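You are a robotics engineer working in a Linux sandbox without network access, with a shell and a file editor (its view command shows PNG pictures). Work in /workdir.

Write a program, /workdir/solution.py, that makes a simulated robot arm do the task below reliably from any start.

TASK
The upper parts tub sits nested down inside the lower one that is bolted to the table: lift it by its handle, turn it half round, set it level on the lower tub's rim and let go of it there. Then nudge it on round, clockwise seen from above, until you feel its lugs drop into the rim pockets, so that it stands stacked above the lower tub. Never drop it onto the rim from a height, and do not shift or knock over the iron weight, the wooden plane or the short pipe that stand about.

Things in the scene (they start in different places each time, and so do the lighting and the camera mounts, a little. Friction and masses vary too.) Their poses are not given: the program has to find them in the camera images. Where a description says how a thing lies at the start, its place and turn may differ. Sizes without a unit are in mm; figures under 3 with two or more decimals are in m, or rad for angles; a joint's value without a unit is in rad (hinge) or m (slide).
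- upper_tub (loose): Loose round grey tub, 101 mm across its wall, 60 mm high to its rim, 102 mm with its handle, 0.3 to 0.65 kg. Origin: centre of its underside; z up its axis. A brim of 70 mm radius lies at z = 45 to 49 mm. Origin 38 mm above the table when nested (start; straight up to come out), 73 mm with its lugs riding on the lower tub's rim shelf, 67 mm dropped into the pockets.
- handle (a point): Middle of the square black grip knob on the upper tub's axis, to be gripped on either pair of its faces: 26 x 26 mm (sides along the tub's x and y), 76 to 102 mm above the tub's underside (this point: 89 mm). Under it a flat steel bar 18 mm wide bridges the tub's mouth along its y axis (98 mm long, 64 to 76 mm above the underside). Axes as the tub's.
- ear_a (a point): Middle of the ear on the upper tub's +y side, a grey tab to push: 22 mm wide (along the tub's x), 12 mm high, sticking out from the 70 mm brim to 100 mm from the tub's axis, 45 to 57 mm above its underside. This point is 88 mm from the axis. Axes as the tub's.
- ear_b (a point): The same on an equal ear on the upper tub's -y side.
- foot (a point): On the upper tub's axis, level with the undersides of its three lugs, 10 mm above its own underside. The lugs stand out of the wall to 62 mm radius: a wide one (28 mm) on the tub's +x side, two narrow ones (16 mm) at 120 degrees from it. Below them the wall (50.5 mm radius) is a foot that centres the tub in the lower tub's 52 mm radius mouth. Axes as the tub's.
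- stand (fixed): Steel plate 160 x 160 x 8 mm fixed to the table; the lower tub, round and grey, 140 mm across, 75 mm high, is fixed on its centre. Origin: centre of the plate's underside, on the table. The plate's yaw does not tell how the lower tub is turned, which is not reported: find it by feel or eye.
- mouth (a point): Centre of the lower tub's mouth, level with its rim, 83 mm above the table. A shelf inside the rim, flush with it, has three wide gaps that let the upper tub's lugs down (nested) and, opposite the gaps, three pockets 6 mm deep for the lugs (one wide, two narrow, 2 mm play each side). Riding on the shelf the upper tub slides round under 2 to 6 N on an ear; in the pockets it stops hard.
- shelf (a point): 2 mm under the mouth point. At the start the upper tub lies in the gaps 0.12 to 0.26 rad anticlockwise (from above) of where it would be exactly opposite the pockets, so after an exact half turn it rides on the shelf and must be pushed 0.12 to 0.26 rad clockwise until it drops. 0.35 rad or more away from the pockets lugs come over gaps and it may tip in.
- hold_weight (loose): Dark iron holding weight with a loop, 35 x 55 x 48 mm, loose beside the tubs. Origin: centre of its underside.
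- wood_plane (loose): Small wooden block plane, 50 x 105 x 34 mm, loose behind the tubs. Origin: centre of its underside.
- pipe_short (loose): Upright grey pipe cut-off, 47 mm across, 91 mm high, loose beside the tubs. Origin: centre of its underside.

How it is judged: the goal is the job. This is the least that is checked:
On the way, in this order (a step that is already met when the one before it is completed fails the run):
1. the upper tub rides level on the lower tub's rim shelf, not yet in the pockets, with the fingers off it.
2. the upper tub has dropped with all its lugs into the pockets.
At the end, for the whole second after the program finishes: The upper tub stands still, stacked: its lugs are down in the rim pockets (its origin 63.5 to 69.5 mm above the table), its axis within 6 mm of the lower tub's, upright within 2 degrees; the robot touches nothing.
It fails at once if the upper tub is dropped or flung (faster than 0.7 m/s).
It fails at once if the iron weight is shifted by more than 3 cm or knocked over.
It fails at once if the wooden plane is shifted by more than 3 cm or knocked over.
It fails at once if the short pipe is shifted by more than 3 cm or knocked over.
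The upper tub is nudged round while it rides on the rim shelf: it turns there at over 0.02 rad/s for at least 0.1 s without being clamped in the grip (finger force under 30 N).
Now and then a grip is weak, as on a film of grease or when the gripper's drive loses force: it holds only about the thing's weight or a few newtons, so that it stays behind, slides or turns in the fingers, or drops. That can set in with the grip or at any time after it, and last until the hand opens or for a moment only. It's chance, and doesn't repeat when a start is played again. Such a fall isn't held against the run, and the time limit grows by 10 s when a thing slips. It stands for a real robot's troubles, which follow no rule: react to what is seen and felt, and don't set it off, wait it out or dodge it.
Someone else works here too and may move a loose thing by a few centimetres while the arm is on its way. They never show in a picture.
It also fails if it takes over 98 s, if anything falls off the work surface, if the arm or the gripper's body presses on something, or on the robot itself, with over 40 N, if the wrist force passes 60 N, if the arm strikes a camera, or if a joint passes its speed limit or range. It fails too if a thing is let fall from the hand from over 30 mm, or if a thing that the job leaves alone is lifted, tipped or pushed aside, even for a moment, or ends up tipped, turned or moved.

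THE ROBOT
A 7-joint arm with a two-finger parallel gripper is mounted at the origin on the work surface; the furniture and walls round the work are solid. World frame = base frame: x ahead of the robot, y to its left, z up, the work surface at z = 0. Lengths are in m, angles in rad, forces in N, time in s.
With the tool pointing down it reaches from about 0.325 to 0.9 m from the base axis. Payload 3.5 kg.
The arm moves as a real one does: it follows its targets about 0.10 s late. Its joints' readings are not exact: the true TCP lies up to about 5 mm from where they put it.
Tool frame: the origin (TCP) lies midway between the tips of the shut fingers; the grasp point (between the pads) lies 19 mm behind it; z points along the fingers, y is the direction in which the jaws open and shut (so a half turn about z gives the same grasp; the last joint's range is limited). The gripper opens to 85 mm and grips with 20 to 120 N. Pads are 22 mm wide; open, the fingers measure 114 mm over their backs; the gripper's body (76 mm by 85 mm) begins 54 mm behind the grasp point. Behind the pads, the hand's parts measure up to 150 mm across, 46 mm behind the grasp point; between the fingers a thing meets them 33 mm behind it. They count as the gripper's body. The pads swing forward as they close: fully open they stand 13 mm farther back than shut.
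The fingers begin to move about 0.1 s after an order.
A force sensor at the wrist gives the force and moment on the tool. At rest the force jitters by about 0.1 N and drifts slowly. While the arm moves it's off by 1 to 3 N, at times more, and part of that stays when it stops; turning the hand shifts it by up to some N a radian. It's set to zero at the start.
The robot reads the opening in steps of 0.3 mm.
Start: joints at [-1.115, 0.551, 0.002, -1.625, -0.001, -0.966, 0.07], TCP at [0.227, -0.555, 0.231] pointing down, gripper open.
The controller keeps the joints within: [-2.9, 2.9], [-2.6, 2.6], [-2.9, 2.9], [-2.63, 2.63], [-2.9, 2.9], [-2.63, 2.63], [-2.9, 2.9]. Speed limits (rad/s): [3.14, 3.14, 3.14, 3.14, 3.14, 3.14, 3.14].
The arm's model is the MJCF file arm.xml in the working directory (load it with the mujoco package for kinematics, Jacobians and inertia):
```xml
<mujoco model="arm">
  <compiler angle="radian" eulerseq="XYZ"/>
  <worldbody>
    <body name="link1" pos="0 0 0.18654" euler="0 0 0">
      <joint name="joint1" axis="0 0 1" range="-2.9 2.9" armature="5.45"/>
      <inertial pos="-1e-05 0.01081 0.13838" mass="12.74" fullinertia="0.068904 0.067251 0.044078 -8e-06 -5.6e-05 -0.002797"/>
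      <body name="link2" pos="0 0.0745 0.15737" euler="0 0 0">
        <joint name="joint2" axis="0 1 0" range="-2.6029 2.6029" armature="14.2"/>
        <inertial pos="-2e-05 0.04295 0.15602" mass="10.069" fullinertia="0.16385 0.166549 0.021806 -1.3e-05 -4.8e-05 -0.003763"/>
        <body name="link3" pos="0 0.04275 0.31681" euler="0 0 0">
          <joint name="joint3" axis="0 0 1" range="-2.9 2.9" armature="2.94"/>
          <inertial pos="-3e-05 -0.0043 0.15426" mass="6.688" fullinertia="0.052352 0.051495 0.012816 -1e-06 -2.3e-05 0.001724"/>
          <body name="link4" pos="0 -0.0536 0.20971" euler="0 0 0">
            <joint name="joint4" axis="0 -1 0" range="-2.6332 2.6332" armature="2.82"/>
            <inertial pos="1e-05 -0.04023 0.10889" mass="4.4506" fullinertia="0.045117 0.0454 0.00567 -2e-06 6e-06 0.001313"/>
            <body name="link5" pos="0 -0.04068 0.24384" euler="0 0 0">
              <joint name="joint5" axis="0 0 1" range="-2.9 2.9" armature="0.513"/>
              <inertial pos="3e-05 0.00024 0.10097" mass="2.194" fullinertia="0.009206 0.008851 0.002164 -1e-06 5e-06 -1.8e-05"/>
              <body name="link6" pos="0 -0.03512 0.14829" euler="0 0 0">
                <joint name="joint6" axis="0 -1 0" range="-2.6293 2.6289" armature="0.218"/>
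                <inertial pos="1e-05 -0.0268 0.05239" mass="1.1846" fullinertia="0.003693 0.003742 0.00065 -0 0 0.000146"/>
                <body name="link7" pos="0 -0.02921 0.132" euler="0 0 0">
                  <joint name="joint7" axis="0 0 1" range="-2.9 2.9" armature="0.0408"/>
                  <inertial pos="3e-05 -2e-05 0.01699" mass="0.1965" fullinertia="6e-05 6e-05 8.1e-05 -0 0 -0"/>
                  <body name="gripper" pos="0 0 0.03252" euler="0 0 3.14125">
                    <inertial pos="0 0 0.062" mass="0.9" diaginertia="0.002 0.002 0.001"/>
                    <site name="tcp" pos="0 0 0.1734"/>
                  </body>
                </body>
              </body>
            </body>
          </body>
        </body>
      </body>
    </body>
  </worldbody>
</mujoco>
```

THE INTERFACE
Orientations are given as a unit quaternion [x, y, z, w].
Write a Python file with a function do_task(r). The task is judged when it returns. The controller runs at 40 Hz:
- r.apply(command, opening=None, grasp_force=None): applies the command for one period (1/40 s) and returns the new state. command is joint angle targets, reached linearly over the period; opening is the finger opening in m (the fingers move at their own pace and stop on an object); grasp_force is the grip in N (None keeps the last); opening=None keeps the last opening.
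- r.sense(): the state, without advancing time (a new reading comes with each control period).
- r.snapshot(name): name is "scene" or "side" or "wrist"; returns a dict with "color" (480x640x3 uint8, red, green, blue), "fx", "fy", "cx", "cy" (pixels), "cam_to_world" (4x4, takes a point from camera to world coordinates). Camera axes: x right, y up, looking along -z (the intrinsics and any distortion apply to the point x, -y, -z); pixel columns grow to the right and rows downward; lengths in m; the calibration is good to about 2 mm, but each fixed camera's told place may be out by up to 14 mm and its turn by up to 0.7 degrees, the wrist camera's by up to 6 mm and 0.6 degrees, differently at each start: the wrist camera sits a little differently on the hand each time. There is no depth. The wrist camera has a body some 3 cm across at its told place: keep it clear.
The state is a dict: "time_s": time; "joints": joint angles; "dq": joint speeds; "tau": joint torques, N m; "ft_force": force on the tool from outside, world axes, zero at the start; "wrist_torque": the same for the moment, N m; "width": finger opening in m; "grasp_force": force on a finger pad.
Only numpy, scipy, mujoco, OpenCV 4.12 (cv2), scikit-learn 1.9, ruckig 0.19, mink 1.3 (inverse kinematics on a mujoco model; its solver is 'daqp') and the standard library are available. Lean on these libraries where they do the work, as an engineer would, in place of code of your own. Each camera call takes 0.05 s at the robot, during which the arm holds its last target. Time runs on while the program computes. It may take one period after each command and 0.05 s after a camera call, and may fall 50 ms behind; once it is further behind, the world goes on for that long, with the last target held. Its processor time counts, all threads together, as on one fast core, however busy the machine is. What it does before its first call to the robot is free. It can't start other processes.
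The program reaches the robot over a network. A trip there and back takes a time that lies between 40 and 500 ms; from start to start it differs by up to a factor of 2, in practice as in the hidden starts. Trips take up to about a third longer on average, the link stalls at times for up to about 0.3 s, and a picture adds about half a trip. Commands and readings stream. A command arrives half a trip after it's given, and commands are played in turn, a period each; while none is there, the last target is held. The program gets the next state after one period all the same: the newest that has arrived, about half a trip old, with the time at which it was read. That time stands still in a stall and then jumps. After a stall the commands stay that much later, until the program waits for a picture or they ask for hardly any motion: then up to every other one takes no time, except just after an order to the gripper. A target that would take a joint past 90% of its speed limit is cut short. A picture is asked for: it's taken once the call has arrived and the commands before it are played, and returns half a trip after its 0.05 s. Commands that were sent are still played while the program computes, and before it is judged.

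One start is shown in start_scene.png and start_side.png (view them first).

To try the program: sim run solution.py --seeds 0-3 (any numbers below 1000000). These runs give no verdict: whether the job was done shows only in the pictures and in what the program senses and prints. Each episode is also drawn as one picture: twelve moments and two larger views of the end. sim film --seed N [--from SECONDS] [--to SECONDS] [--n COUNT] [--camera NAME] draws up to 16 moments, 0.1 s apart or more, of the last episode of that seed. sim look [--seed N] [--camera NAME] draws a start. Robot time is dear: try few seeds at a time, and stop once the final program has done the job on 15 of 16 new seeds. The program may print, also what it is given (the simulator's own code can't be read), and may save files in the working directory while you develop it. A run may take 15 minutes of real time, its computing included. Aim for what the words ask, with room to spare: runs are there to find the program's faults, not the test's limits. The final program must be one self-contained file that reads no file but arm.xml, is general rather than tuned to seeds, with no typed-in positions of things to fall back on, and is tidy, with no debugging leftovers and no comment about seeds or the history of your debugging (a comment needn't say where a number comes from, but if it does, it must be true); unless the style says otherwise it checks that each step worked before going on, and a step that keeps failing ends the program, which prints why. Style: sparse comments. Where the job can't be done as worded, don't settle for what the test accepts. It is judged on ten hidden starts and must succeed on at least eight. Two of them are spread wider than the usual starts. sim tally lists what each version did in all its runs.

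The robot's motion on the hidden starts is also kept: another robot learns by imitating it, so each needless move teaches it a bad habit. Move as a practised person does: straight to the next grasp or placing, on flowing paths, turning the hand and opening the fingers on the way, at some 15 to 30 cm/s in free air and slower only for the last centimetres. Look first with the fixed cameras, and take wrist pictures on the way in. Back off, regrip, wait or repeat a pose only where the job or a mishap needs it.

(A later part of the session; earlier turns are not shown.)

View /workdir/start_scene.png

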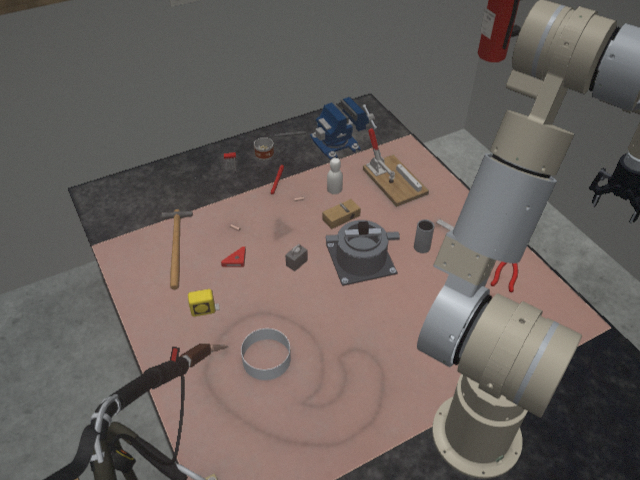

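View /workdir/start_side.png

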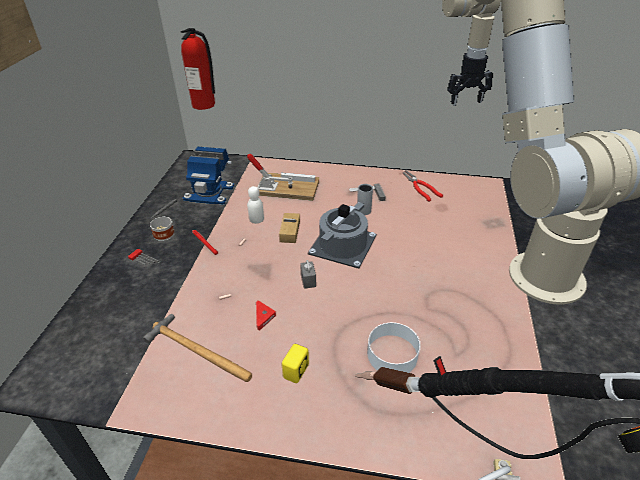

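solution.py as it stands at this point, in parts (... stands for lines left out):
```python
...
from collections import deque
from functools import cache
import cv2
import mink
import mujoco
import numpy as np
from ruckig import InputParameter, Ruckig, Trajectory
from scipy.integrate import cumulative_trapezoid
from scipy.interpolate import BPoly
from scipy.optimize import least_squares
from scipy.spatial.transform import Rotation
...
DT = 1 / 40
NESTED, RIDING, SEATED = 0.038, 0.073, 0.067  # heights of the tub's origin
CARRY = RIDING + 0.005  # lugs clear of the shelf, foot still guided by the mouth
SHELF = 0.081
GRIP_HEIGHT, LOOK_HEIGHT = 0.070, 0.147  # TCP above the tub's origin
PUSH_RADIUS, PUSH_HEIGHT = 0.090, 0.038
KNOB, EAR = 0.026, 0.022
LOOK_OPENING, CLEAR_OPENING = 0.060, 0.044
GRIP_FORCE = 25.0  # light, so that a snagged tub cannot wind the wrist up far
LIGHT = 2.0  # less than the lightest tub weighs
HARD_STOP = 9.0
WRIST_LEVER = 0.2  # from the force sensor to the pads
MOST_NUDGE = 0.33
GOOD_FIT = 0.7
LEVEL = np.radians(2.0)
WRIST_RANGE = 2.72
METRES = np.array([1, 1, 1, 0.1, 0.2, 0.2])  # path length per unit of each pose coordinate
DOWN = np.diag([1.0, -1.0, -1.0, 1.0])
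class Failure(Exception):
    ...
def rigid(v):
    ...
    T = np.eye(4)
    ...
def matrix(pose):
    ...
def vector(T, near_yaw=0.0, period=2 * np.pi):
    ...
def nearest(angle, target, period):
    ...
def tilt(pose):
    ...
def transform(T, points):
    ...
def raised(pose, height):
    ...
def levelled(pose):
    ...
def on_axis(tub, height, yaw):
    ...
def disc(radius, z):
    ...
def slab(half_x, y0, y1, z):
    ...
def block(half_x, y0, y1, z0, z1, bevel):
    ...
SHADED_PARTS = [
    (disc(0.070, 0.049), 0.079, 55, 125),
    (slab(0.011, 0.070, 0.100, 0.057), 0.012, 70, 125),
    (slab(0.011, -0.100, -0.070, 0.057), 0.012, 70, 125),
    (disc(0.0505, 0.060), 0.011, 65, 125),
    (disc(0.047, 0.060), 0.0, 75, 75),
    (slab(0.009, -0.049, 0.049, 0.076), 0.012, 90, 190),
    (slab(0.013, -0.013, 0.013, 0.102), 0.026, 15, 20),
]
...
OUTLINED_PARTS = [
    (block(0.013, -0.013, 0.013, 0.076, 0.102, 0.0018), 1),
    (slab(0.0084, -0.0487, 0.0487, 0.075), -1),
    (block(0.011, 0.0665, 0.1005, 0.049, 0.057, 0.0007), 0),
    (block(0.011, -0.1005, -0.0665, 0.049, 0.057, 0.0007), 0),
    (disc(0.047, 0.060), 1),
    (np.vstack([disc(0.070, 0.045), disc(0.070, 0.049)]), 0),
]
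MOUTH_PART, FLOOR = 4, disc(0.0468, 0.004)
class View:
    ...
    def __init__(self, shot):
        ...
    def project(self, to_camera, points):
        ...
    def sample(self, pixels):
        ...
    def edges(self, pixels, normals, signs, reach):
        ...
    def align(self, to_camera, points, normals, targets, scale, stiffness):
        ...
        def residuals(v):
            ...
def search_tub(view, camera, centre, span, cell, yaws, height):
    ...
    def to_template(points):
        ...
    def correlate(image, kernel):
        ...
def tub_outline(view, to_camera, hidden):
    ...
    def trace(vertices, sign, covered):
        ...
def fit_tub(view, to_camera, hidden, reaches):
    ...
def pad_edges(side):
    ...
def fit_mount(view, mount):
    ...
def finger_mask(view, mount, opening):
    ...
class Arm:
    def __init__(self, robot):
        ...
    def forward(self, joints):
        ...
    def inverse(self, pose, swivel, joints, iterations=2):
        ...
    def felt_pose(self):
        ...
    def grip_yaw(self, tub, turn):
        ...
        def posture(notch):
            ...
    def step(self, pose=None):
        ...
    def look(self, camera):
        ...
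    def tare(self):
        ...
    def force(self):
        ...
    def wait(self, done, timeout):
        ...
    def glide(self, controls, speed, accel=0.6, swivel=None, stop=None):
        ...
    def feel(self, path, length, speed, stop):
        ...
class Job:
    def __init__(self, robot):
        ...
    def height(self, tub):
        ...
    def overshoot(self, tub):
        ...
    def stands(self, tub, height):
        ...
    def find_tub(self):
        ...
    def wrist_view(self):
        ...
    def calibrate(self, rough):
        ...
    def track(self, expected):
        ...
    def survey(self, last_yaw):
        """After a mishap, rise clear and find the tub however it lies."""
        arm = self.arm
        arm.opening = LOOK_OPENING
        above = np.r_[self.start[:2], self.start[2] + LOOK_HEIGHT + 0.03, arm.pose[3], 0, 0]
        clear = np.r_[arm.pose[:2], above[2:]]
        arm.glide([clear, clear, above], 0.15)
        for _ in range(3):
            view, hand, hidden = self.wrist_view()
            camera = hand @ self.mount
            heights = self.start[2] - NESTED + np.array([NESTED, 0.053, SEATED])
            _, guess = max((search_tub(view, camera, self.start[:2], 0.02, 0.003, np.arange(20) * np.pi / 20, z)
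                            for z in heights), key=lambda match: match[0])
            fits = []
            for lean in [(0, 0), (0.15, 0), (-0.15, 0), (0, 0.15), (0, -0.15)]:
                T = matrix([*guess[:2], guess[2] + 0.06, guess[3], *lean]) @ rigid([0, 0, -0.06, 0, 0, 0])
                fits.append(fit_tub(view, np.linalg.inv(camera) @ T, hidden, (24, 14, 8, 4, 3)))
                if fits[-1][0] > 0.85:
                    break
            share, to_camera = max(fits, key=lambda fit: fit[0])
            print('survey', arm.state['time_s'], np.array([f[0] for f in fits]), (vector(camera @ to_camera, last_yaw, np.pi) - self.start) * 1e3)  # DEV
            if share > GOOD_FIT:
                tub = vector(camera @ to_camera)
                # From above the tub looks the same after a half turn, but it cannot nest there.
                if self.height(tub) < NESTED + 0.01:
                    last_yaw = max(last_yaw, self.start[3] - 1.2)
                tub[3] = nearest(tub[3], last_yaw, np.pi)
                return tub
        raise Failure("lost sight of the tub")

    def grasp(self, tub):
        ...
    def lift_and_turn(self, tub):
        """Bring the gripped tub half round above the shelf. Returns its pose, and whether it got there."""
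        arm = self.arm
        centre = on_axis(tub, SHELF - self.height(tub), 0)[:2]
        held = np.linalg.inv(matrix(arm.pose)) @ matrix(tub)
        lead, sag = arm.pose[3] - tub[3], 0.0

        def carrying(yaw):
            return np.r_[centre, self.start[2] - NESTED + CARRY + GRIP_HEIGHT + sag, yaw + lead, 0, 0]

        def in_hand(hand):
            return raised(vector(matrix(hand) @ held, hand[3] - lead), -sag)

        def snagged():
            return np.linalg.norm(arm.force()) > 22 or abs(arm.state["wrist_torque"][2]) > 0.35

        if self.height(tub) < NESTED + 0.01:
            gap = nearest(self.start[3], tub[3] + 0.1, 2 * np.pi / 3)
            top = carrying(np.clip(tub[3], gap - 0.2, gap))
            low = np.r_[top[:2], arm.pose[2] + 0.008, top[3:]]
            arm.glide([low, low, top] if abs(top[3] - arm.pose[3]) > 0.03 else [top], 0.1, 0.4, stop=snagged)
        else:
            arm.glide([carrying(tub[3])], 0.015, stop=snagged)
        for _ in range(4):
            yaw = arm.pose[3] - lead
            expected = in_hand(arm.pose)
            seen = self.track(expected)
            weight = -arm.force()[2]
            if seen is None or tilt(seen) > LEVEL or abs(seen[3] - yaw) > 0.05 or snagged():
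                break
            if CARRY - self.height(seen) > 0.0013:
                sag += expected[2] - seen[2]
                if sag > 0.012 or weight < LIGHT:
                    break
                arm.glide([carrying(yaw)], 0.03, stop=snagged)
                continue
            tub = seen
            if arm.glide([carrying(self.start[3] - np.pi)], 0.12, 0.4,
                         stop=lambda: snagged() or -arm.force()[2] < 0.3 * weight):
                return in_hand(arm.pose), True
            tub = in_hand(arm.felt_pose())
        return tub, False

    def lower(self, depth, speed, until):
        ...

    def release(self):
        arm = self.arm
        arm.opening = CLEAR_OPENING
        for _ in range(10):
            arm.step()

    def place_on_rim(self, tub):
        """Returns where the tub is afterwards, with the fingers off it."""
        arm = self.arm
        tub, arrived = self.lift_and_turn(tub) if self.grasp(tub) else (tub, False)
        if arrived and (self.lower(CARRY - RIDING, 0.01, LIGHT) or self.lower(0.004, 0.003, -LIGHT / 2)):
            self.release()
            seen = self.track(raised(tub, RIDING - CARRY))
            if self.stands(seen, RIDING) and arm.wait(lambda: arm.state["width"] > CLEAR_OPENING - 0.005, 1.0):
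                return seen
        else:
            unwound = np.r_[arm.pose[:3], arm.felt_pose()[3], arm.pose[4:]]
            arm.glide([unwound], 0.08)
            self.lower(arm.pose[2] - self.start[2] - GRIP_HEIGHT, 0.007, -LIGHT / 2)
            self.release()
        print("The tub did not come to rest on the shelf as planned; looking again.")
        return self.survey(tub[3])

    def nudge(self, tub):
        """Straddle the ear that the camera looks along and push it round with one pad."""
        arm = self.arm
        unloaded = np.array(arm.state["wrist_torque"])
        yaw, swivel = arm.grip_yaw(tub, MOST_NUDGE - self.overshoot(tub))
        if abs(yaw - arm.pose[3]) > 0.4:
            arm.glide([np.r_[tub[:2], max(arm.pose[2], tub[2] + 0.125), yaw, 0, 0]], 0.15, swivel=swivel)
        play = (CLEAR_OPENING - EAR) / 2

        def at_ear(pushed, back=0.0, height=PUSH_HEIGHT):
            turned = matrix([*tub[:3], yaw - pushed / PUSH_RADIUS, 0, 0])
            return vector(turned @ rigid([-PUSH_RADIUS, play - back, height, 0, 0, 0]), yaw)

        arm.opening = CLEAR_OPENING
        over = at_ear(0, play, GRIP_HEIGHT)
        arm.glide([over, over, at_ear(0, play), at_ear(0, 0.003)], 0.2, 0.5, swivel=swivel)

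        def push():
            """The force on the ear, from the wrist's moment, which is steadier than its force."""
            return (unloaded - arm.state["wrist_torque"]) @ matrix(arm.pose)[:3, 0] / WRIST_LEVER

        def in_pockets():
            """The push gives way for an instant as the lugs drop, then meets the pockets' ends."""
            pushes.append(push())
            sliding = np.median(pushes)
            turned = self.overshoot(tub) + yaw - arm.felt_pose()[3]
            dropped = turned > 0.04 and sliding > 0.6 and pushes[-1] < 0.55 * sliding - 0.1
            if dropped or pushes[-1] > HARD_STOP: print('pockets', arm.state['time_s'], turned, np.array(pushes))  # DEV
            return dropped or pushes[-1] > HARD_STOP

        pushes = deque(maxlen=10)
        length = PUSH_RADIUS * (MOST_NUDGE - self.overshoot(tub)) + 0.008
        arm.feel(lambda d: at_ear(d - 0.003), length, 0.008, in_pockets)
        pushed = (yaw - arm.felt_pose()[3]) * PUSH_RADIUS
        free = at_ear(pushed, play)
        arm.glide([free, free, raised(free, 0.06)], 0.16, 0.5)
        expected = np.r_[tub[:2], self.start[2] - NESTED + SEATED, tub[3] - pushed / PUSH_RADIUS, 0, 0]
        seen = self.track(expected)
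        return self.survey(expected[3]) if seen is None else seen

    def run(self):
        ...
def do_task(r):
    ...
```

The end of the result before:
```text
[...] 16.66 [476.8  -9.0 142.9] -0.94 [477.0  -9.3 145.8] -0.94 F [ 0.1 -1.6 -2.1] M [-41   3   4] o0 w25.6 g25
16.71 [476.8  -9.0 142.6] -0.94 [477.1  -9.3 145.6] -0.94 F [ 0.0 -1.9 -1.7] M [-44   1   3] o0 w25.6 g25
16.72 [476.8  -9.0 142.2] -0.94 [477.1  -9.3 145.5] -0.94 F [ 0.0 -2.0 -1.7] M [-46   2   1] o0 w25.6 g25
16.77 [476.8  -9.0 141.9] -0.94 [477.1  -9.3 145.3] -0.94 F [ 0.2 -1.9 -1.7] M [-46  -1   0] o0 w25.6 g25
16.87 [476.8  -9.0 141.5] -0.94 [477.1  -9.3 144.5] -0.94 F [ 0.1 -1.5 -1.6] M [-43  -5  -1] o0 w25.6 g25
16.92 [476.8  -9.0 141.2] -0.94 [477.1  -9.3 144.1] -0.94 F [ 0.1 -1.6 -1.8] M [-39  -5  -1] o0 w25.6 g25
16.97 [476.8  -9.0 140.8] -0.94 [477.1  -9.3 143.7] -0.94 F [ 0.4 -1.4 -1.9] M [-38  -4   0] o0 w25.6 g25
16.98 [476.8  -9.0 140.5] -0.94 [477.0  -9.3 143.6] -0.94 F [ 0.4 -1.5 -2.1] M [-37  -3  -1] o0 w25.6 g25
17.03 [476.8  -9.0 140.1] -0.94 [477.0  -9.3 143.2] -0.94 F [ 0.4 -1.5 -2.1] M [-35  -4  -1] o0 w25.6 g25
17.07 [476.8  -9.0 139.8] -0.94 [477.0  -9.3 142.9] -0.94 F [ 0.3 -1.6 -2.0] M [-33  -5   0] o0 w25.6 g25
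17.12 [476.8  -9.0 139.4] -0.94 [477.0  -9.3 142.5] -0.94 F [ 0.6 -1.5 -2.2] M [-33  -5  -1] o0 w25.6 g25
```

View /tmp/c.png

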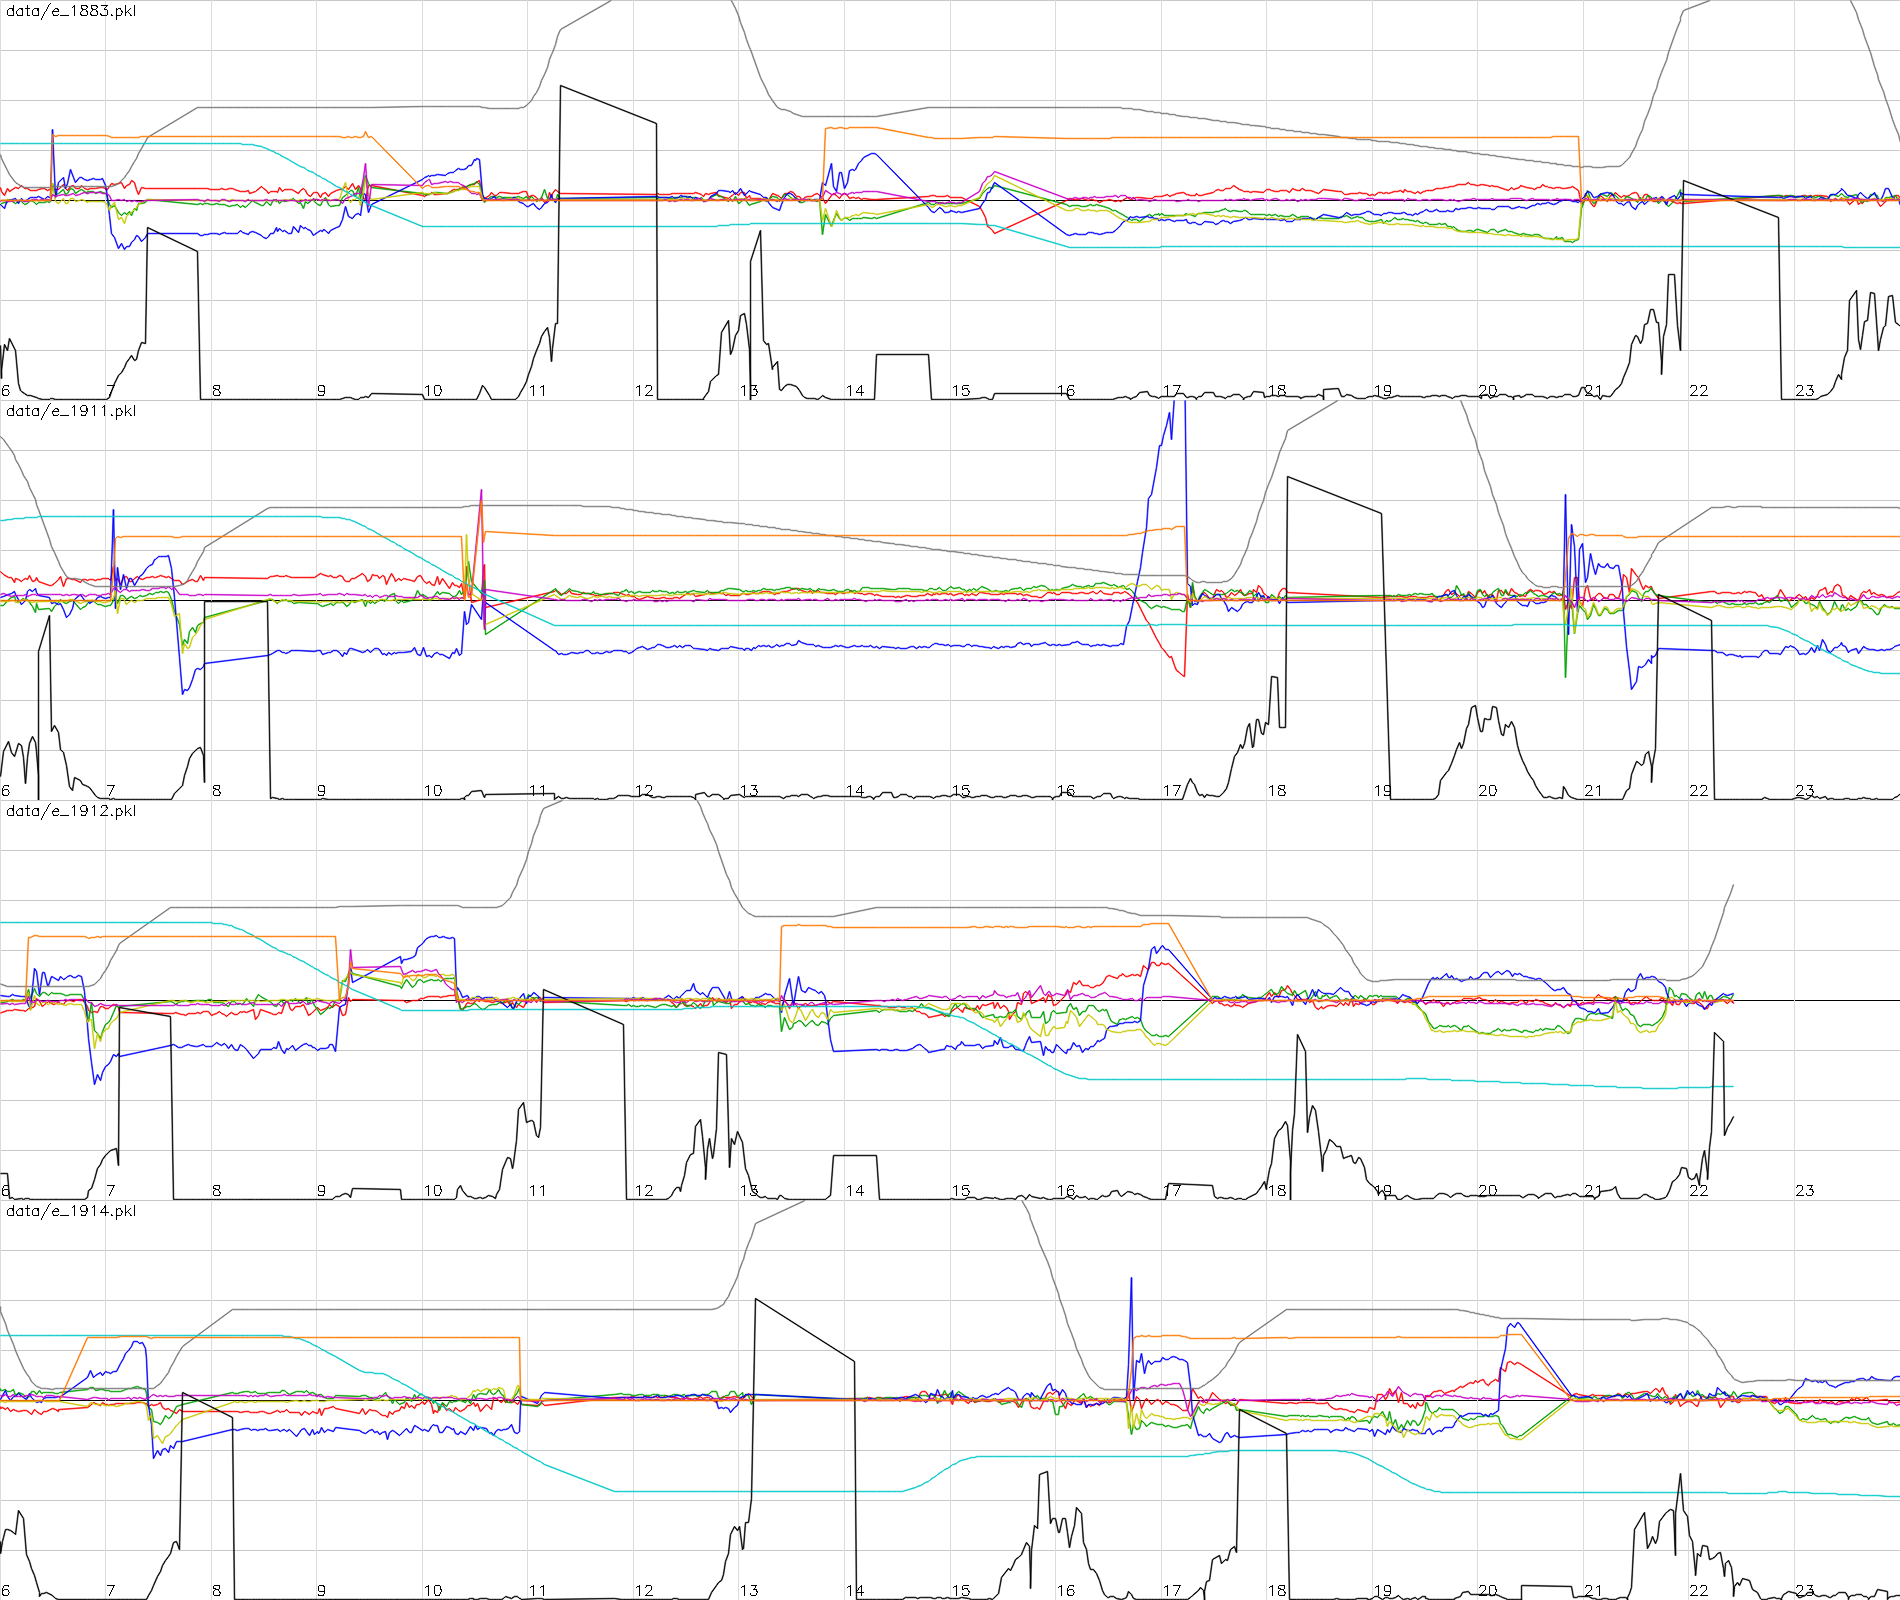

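```bash
cd /workdir; python - <<'E'
s=open('solution.py').read()
def rep(a,b):
    global s
    assert a in s,a
    s=s.replace(a,b)
rep("LIGHT = 2.0","LIGHT = 1.8")
rep('''            if seen is None or tilt(seen) > LEVEL or abs(seen[3] - yaw) > 0.05 or snagged():
''','''            if seen is None or tilt(seen) > LEVEL or abs(seen[3] - yaw) > 0.05 or weight < LIGHT or snagged():
''')
rep("if sag > 0.012 or weight < LIGHT:","if sag > 0.012:")
rep("            tub = seen\n","")
rep('''        if self.height(tub) < NESTED + 0.01:
            gap''','''        if self.height(tub) < NESTED + 0.01:
            # A tub that has fallen back in may need turning to bring its lugs under the gaps.
            gap''')
rep('''"""Bring the gripped tub half round above the shelf. Returns its pose, and whether it got there."""''','''"""Carry the tub to the half turn, clockwise so as not to cross the pockets: (pose, arrived)."""''')
rep("Straddle the ear that the camera looks along and push it round with one pad.","Straddle the ear opposite the camera, push it round with one pad, and rise to look.")
rep("def place_on_rim(self, tub):\n        \"\"\"Returns where the tub is afterwards, with the fingers off it.","def place_on_rim(self, tub):\n        \"\"\"Grip, turn, set down and let go. Returns where the tub then is.")
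open('with_prints.py','w').write(s)
open('solution.py','w').write(''.join(l for l in s.splitlines(True) if '# DEV' not in l))
E
sed -n '1,40p;262,$p' solution.py; awk 'length>120' solution.py
```

```text
"""Lift the nested tub, turn it half round, set it on the rim and nudge it into the pockets.

Poses of the hand and the tub are vectors [x, y, z, yaw, tilt about x, tilt about y].
"""
from collections import deque
from functools import cache

import cv2
import mink
import mujoco
import numpy as np
from ruckig import InputParameter, Ruckig, Trajectory
from scipy.integrate import cumulative_trapezoid
from scipy.interpolate import BPoly
from scipy.optimize import least_squares
from scipy.spatial.transform import Rotation

cv2.setNumThreads(1)

DT = 1 / 40
NESTED, RIDING, SEATED = 0.038, 0.073, 0.067  # heights of the tub's origin
CARRY = RIDING + 0.005  # lugs clear of the shelf, foot still guided by the mouth
SHELF = 0.081
GRIP_HEIGHT, LOOK_HEIGHT = 0.070, 0.147  # TCP above the tub's origin
PUSH_RADIUS, PUSH_HEIGHT = 0.090, 0.038
KNOB, EAR = 0.026, 0.022
LOOK_OPENING, CLEAR_OPENING = 0.060, 0.044
GRIP_FORCE = 25.0  # light, so that a snagged tub cannot wind the wrist up far
LIGHT = 1.8  # less than the lightest tub weighs
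HARD_STOP = 9.0
WRIST_LEVER = 0.2  # from the force sensor to the pads
MOST_NUDGE = 0.33
GOOD_FIT = 0.7
LEVEL = np.radians(2.0)
WRIST_RANGE = 2.72
METRES = np.array([1, 1, 1, 0.1, 0.2, 0.2])  # path length per unit of each pose coordinate
DOWN = np.diag([1.0, -1.0, -1.0, 1.0])


class Failure(Exception):
def fit_mount(view, mount):
    """Refine the camera's pose on the hand from the pads, keeping its tilt: (share matched, pose)."""
    to_camera = np.linalg.inv(mount)
    grey = np.sqrt(view.image.mean(2))
    slope_y, slope_x = np.gradient(grey)
    offsets = np.mgrid[-45:46, -45:46].reshape(2, -1).T
    pads = []
    for side in (-1, 1):
        points, ways = pad_edges(side)
        pixels = view.project(to_camera, points)
        along = view.project(to_camera, points + 1e-3 * np.cross(ways, [1, 0, 0])) - pixels
        normals = along[:, ::-1] * [1, -1] / np.linalg.norm(along, axis=1, keepdims=True)
        across = view.project(to_camera, points + 1e-3 * ways) - pixels
        normals *= np.sign((normals * across).sum(1, keepdims=True))
        u, v = np.clip(np.rint(pixels).astype(int) + offsets[:, None], 0, np.array(grey.shape[::-1]) - 1).T
        slope = slope_x[v, u] * normals[:, :1] + slope_y[v, u] * normals[:, 1:]
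        pads.append((points, normals, pixels + offsets[np.minimum(slope, 0.5).sum(0).argmax()]))
    points, normals, pixels = (np.vstack(column) for column in zip(*pads))
    for reach in (6, 3, 2):
        targets, found = view.edges(pixels, normals, np.ones(len(points)), reach)
        to_camera, miss = view.align(to_camera, points[found], normals[found], targets[found],
                                     reach / 2, np.array([0, 0, 0, 1e4, 1e4, 50]))
        pixels = view.project(to_camera, points)
    return (abs(miss) < 1.5).sum() / len(points), np.linalg.inv(to_camera)


def finger_mask(view, mount, opening):
    """The part of a wrist picture that the hand covers."""
    mask = np.zeros(view.image.shape[:2], np.uint8)
    parts = [slab(0.019, -0.06, 0.06, -0.073)]
    for side in (-1, 1):
        face, back, knuckle = side * (opening / 2 + np.array([-0.0015, 0.016, 0.035]))
        parts.append(np.vstack([slab(0.013, face, back, 0.0), slab(0.016, face, knuckle, -0.05)]))
    for corners in parts:
        pixels = view.project(np.linalg.inv(mount), corners)
        cv2.fillConvexPoly(mask, cv2.convexHull(np.rint(pixels).astype(np.int32)), 1)
    return mask


# ---------------------------------------------------------------- motion

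class Arm:
    def __init__(self, robot):
        self.robot = robot
        model = mujoco.MjModel.from_xml_path("arm.xml")
        model.jnt_range *= 0.985
        self.config = mink.Configuration(model)
        self.tool = mink.FrameTask("tcp", "site", position_cost=1.0, orientation_cost=1.0)
        self.elbow = mink.PostureTask(model, cost=[0, 0, 1, 0, 0, 0, 0])
        self.state = robot.sense()
        self.joints = self.home = np.array(self.state["joints"])
        self.pose = vector(self.forward(self.joints) @ DOWN)
        self.swivel = self.joints[2]
        self.opening = LOOK_OPENING
        self.forces = deque([self.state["ft_force"]], maxlen=3)
        self.unloaded = np.zeros(3)

    def forward(self, joints):
        self.config.update(np.array(joints))
        return self.config.get_transform_frame_to_world("tcp", "site").as_matrix()

    def inverse(self, pose, swivel, joints, iterations=2):
        self.tool.set_target(mink.SE3.from_matrix(matrix(pose) @ DOWN))
        self.elbow.set_target(np.array([0, 0, swivel, 0, 0, 0, 0]))
        self.config.update(joints)
        for _ in range(iterations):
            step = mink.solve_ik(self.config, [self.tool, self.elbow], 1.0, "daqp", damping=1e-6)
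            self.config.integrate_inplace(step, 1.0)
        return self.config.q.copy()

    def felt_pose(self):
        return vector(self.forward(self.state["joints"]) @ DOWN, self.pose[3])

    def grip_yaw(self, tub, turn):
        """Hand yaw across the bar, and elbow swivel, that leave the wrist room to turn clockwise."""
        bearing = np.arctan2(tub[1], tub[0])
        radial = on_axis(tub, GRIP_HEIGHT, bearing)

        @cache
        def posture(notch):
            if notch == 0:
                return self.inverse(radial, 0.0, np.r_[bearing, self.home[1:]], 6)
            return self.inverse(radial, 0.1 * notch, posture(notch - np.sign(notch)))

        middle = nearest(tub[3] + np.pi / 2, bearing, np.pi)
        options = [(middle + k * np.pi, notch) for k in (-1, 0, 1) for notch in range(-12, 13)]
        options.sort(key=lambda o: abs(0.1 * o[1] - self.swivel) + 0.2 * abs(o[0] - self.pose[3]))
        for yaw, notch in options:
            if -WRIST_RANGE < posture(notch)[6] + bearing - yaw < WRIST_RANGE - turn:
                return yaw, 0.1 * notch
        raise Failure("the wrist cannot make the turn from here")

    def step(self, pose=None):
        """Send one period's target. Tells whether a new reading came."""
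        if pose is not None:
            self.pose = pose
            self.joints = self.inverse(pose, self.swivel, self.joints)
        before = self.state["time_s"]
        self.state = self.robot.apply(self.joints, opening=self.opening, grasp_force=GRIP_FORCE)
        fresh = self.state["time_s"] > before
        if fresh:
            self.forces.append(self.state["ft_force"])
        return fresh

    def look(self, camera):
        view = View(self.robot.snapshot(camera))
        self.state = self.robot.sense()
        self.forces.clear()
        self.forces.append(self.state["ft_force"])
        return view

    def tare(self):
        self.unloaded = np.mean(self.forces, axis=0)

    def force(self):
        return np.mean(self.forces, axis=0) - self.unloaded

    def wait(self, done, timeout):
        end = self.state["time_s"] + timeout
        while not done() and self.state["time_s"] < end:
            self.step()
        return done()

    def glide(self, controls, speed, accel=0.6, swivel=None, stop=None):
        """Follow a Bezier curve from the present target. Brakes and returns False if stop() holds."""
        curve = BPoly(np.array([self.pose, *controls])[:, None], [0, 1])
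        grid = np.linspace(0, 1, 200)
        first, second = (curve(grid, n) * METRES for n in (1, 2))
        rate = (first ** 2).sum(1) + 1e-12
        bend = np.linalg.norm(second - first * ((first * second).sum(1) / rate)[:, None], axis=1)
        # Bends count as extra length, which slows the hand in them.
        arc = cumulative_trapezoid(np.sqrt(rate + bend * speed ** 2 / accel), grid, initial=0)
        limits, profile = InputParameter(1), Trajectory(1)
        limits.target_position, limits.max_velocity = [arc[-1]], [speed]
        limits.max_acceleration, limits.max_jerk = [accel], [5 * accel]
        Ruckig(1).calculate(limits, profile)
        swivels = [self.swivel, self.swivel if swivel is None else swivel]
        time, throttle, stopping = 0.0, 1.0, False
        while time < profile.duration and throttle > 0:
            time = min(time + throttle * DT, profile.duration)
            u = np.interp(profile.at_time(time)[0][0], arc, grid)
            self.swivel = np.interp(u, [0, 1], swivels)
            self.step(curve(u))
            stopping = stopping or bool(stop and stop())
            throttle -= 0.25 * stopping
        return not stopping

    def feel(self, path, length, speed, stop):
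        """Creep along path(distance) until stop() holds, pausing whenever the readings stall."""
        done, stale = 0.0, 0
        while done < length and not stop():
            if stale < 3:
                done = min(done + speed * DT, length)
            stale = 0 if self.step(path(done)) else stale + 1
        return done


# ---------------------------------------------------------------- the job

class Job:
    def __init__(self, robot):
        self.arm = Arm(robot)
        self.told_mount = np.linalg.inv(self.arm.forward(self.arm.joints)) @ self.arm.look("wrist").pose
        self.mount = self.told_mount
        self.start = None

    def height(self, tub):
        return tub[2] - self.start[2] + NESTED

    def overshoot(self, tub):
        """How far the tub has turned clockwise beyond the half turn."""
        return self.start[3] - np.pi - tub[3]

    def stands(self, tub, height):
        return (tub is not None and tilt(tub) < LEVEL and abs(self.height(tub) - height) < 0.0025
                and -0.06 < self.overshoot(tub) < MOST_NUDGE)

    def find_tub(self):
        """Rough pose from the fixed cameras, searching the arm's reach ahead of it."""
        for _ in range(3):
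            views = [self.arm.look(name) for name in ("scene", "side")]
            yaws = np.arange(-6, 6) * np.pi / 12
            matches = [search_tub(v, v.pose, np.array([0.6, 0.0]), 0.36, 0.005, yaws, NESTED) for v in views]
            (_, other), (score, best) = sorted(matches, key=lambda match: match[0])
            if score > 0.33:
                other[3] = nearest(other[3], best[3], np.pi)
                agree = np.linalg.norm(other[:2] - best[:2]) < 0.07 and abs(other[3] - best[3]) < 0.6
                return (best + other) / 2 if agree else best
        raise Failure("the fixed cameras do not show the tub")

    def wrist_view(self):
        """A wrist picture, the hand's pose when it was taken and the fingers' mask."""
        view = self.arm.look("wrist")
        hand = view.pose @ np.linalg.inv(self.told_mount)
        return view, hand, finger_mask(view, self.mount, self.arm.state["width"])

    def calibrate(self, rough):
        """Locate the nested tub. It stands level, which gives the camera's tilt; the pads give its place."""
        for _ in range(3):
            view, hand, hidden = self.wrist_view()
            camera = hand @ self.mount
            _, guess = search_tub(view, camera, rough[:2], 0.05, 0.003, rough[3] + np.arange(-3, 4) * 0.12, NESTED)
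            tub_share, to_camera = fit_tub(view, np.linalg.inv(camera) @ matrix(guess), hidden, (14, 8, 4, 3))
            tub = vector(camera @ to_camera)
            camera[:3, :3] = rigid([0, 0, 0, *-tub[4:], 0])[:3, :3] @ camera[:3, :3]
            pad_share, mount = fit_mount(view, np.linalg.inv(hand) @ camera)
            if tub_share > GOOD_FIT and pad_share > GOOD_FIT and tilt(tub) < LEVEL:
                self.mount = mount
                return levelled(vector(hand @ mount @ to_camera, rough[3]))
            rough = guess
            self.arm.glide([on_axis(rough, LOOK_HEIGHT, self.arm.pose[3])], 0.15)
        raise Failure("the wrist camera cannot make out the tub and the pads")

    def track(self, expected):
        """The tub's pose from a wrist picture if it is about where expected, else None."""
        view, hand, hidden = self.wrist_view()
        camera = hand @ self.mount
        share, to_camera = fit_tub(view, np.linalg.inv(camera) @ matrix(expected), hidden, (14, 6, 3))
        return vector(camera @ to_camera, expected[3]) if share > GOOD_FIT else None

    def survey(self, last_yaw):
        """After a mishap, rise clear and find the tub however it lies."""
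        arm = self.arm
        arm.opening = LOOK_OPENING
        above = np.r_[self.start[:2], self.start[2] + LOOK_HEIGHT + 0.03, arm.pose[3], 0, 0]
        clear = np.r_[arm.pose[:2], above[2:]]
        arm.glide([clear, clear, above], 0.15)
        for _ in range(3):
            view, hand, hidden = self.wrist_view()
            camera = hand @ self.mount
            heights = self.start[2] - NESTED + np.array([NESTED, 0.053, SEATED])
            _, guess = max((search_tub(view, camera, self.start[:2], 0.02, 0.003, np.arange(20) * np.pi / 20, z)
                            for z in heights), key=lambda match: match[0])
            fits = []
            for lean in [(0, 0), (0.15, 0), (-0.15, 0), (0, 0.15), (0, -0.15)]:
                T = matrix([*guess[:2], guess[2] + 0.06, guess[3], *lean]) @ rigid([0, 0, -0.06, 0, 0, 0])
                fits.append(fit_tub(view, np.linalg.inv(camera) @ T, hidden, (24, 14, 8, 4, 3)))
                if fits[-1][0] > 0.85:
                    break
            share, to_camera = max(fits, key=lambda fit: fit[0])
            if share > GOOD_FIT:
                tub = vector(camera @ to_camera)
                # From above the tub looks the same after a half turn, but it cannot nest there.
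                if self.height(tub) < NESTED + 0.01:
                    last_yaw = max(last_yaw, self.start[3] - 1.2)
                tub[3] = nearest(tub[3], last_yaw, np.pi)
                return tub
        raise Failure("lost sight of the tub")

    def grasp(self, tub):
        arm = self.arm
        arm.tare()
        yaw, swivel = arm.grip_yaw(tub, MOST_NUDGE - self.overshoot(tub))
        if abs(yaw - arm.pose[3]) > 0.4 or abs(swivel - arm.swivel) > 0.15:
            arm.glide([on_axis(tub, arm.pose[2] - tub[2], yaw)], 0.15, swivel=swivel)
        arm.opening = CLEAR_OPENING
        arm.glide([on_axis(tub, GRIP_HEIGHT + h, yaw) for h in (0.06, 0.03, 0)], 0.16, 0.5, swivel=swivel)
        arm.opening = 0.0
        arm.wait(lambda: arm.state["width"] < KNOB + 0.001, 1.5)
        arm.wait(lambda: arm.state["grasp_force"] > GRIP_FORCE / 2, 0.2)
        return abs(arm.state["width"] - KNOB) < 0.003

    def lift_and_turn(self, tub):
        """Carry the tub to the half turn, clockwise so as not to cross the pockets: (pose, arrived)."""
        arm = self.arm
        centre = on_axis(tub, SHELF - self.height(tub), 0)[:2]
        held = np.linalg.inv(matrix(arm.pose)) @ matrix(tub)
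        lead, sag = arm.pose[3] - tub[3], 0.0

        def carrying(yaw):
            return np.r_[centre, self.start[2] - NESTED + CARRY + GRIP_HEIGHT + sag, yaw + lead, 0, 0]

        def in_hand(hand):
            return raised(vector(matrix(hand) @ held, hand[3] - lead), -sag)

        def snagged():
            return np.linalg.norm(arm.force()) > 22 or abs(arm.state["wrist_torque"][2]) > 0.35

        if self.height(tub) < NESTED + 0.01:
            # A tub that has fallen back in may need turning to bring its lugs under the gaps.
            gap = nearest(self.start[3], tub[3] + 0.1, 2 * np.pi / 3)
            top = carrying(np.clip(tub[3], gap - 0.2, gap))
            low = np.r_[top[:2], arm.pose[2] + 0.008, top[3:]]
            arm.glide([low, low, top] if abs(top[3] - arm.pose[3]) > 0.03 else [top], 0.1, 0.4, stop=snagged)
        else:
            arm.glide([carrying(tub[3])], 0.015, stop=snagged)
        for _ in range(4):
            yaw = arm.pose[3] - lead
            expected = in_hand(arm.pose)
            seen = self.track(expected)
            weight = -arm.force()[2]
            if seen is None or tilt(seen) > LEVEL or abs(seen[3] - yaw) > 0.05 or weight < LIGHT or snagged():
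                break
            if CARRY - self.height(seen) > 0.0013:
                sag += expected[2] - seen[2]
                if sag > 0.012:
                    break
                arm.glide([carrying(yaw)], 0.03, stop=snagged)
                continue
            if arm.glide([carrying(self.start[3] - np.pi)], 0.12, 0.4,
                         stop=lambda: snagged() or -arm.force()[2] < 0.3 * weight):
                return in_hand(arm.pose), True
            tub = in_hand(arm.felt_pose())
        return tub, False

    def lower(self, depth, speed, until):
        """Lower the hand by up to depth, until the upward force passes until. Tells if the weight is off it."""
        arm, top = self.arm, self.arm.pose
        arm.feel(lambda d: raised(top, -d), depth, speed, lambda: arm.force()[2] > until)
        return arm.wait(lambda: arm.force()[2] > -LIGHT / 2, 0.7)

    def release(self):
        arm = self.arm
        arm.opening = CLEAR_OPENING
        for _ in range(10):
            arm.step()

    def place_on_rim(self, tub):
        """Grip, turn, set down and let go. Returns where the tub then is."""
        arm = self.arm
        tub, arrived = self.lift_and_turn(tub) if self.grasp(tub) else (tub, False)
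        if arrived and (self.lower(CARRY - RIDING, 0.01, LIGHT) or self.lower(0.004, 0.003, -LIGHT / 2)):
            self.release()
            seen = self.track(raised(tub, RIDING - CARRY))
            if self.stands(seen, RIDING) and arm.wait(lambda: arm.state["width"] > CLEAR_OPENING - 0.005, 1.0):
                return seen
        else:
            unwound = np.r_[arm.pose[:3], arm.felt_pose()[3], arm.pose[4:]]
            arm.glide([unwound], 0.08)
            self.lower(arm.pose[2] - self.start[2] - GRIP_HEIGHT, 0.007, -LIGHT / 2)
            self.release()
        print("The tub did not come to rest on the shelf as planned; looking again.")
        return self.survey(tub[3])

    def nudge(self, tub):
        """Straddle the ear opposite the camera, push it round with one pad, and rise to look."""
        arm = self.arm
        unloaded = np.array(arm.state["wrist_torque"])
        yaw, swivel = arm.grip_yaw(tub, MOST_NUDGE - self.overshoot(tub))
        if abs(yaw - arm.pose[3]) > 0.4:
            arm.glide([np.r_[tub[:2], max(arm.pose[2], tub[2] + 0.125), yaw, 0, 0]], 0.15, swivel=swivel)
        play = (CLEAR_OPENING - EAR) / 2

        def at_ear(pushed, back=0.0, height=PUSH_HEIGHT):
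            turned = matrix([*tub[:3], yaw - pushed / PUSH_RADIUS, 0, 0])
            return vector(turned @ rigid([-PUSH_RADIUS, play - back, height, 0, 0, 0]), yaw)

        arm.opening = CLEAR_OPENING
        over = at_ear(0, play, GRIP_HEIGHT)
        arm.glide([over, over, at_ear(0, play), at_ear(0, 0.003)], 0.2, 0.5, swivel=swivel)

        def push():
            """The force on the ear, from the wrist's moment, which is steadier than its force."""
            return (unloaded - arm.state["wrist_torque"]) @ matrix(arm.pose)[:3, 0] / WRIST_LEVER

        def in_pockets():
            """The push gives way for an instant as the lugs drop, then meets the pockets' ends."""
            pushes.append(push())
            sliding = np.median(pushes)
            turned = self.overshoot(tub) + yaw - arm.felt_pose()[3]
            dropped = turned > 0.04 and sliding > 0.6 and pushes[-1] < 0.55 * sliding - 0.1
            return dropped or pushes[-1] > HARD_STOP

        pushes = deque(maxlen=10)
        length = PUSH_RADIUS * (MOST_NUDGE - self.overshoot(tub)) + 0.008
        arm.feel(lambda d: at_ear(d - 0.003), length, 0.008, in_pockets)
        pushed = (yaw - arm.felt_pose()[3]) * PUSH_RADIUS
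        free = at_ear(pushed, play)
        arm.glide([free, free, raised(free, 0.06)], 0.16, 0.5)
        expected = np.r_[tub[:2], self.start[2] - NESTED + SEATED, tub[3] - pushed / PUSH_RADIUS, 0, 0]
        seen = self.track(expected)
        return self.survey(expected[3]) if seen is None else seen

    def run(self):
        arm = self.arm
        rough = self.find_tub()
        yaw, swivel = arm.grip_yaw(rough, np.pi + MOST_NUDGE)
        above = on_axis(rough, LOOK_HEIGHT, yaw)
        arm.glide([raised(above, 0.04), above], 0.3, 0.8, swivel=swivel)
        tub = self.start = self.calibrate(rough)
        for _ in range(6):
            if not self.stands(tub, RIDING):
                tub = self.place_on_rim(levelled(tub) if tilt(tub) < LEVEL else tub)
            if self.stands(tub, RIDING):
                tub = self.nudge(tub)
                if self.stands(tub, SEATED):
                    print(f"Stacked: origin {1e3 * self.height(tub):.1f} mm high, tilt {np.degrees(tilt(tub)):.1f} deg,"
                          f" nudged {self.overshoot(tub):.2f} rad.")
                    return
                print("The lugs are not all in the pockets yet.")
                if not self.stands(tub, RIDING):
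                    tub = self.survey(tub[3])
            if arm.state["time_s"] > 78:
                break
        raise Failure("the tub would not stack after repeated tries")


def do_task(r):
    try:
        Job(r).run()
    except Failure as reason:
        print("Stopped:", reason)
```

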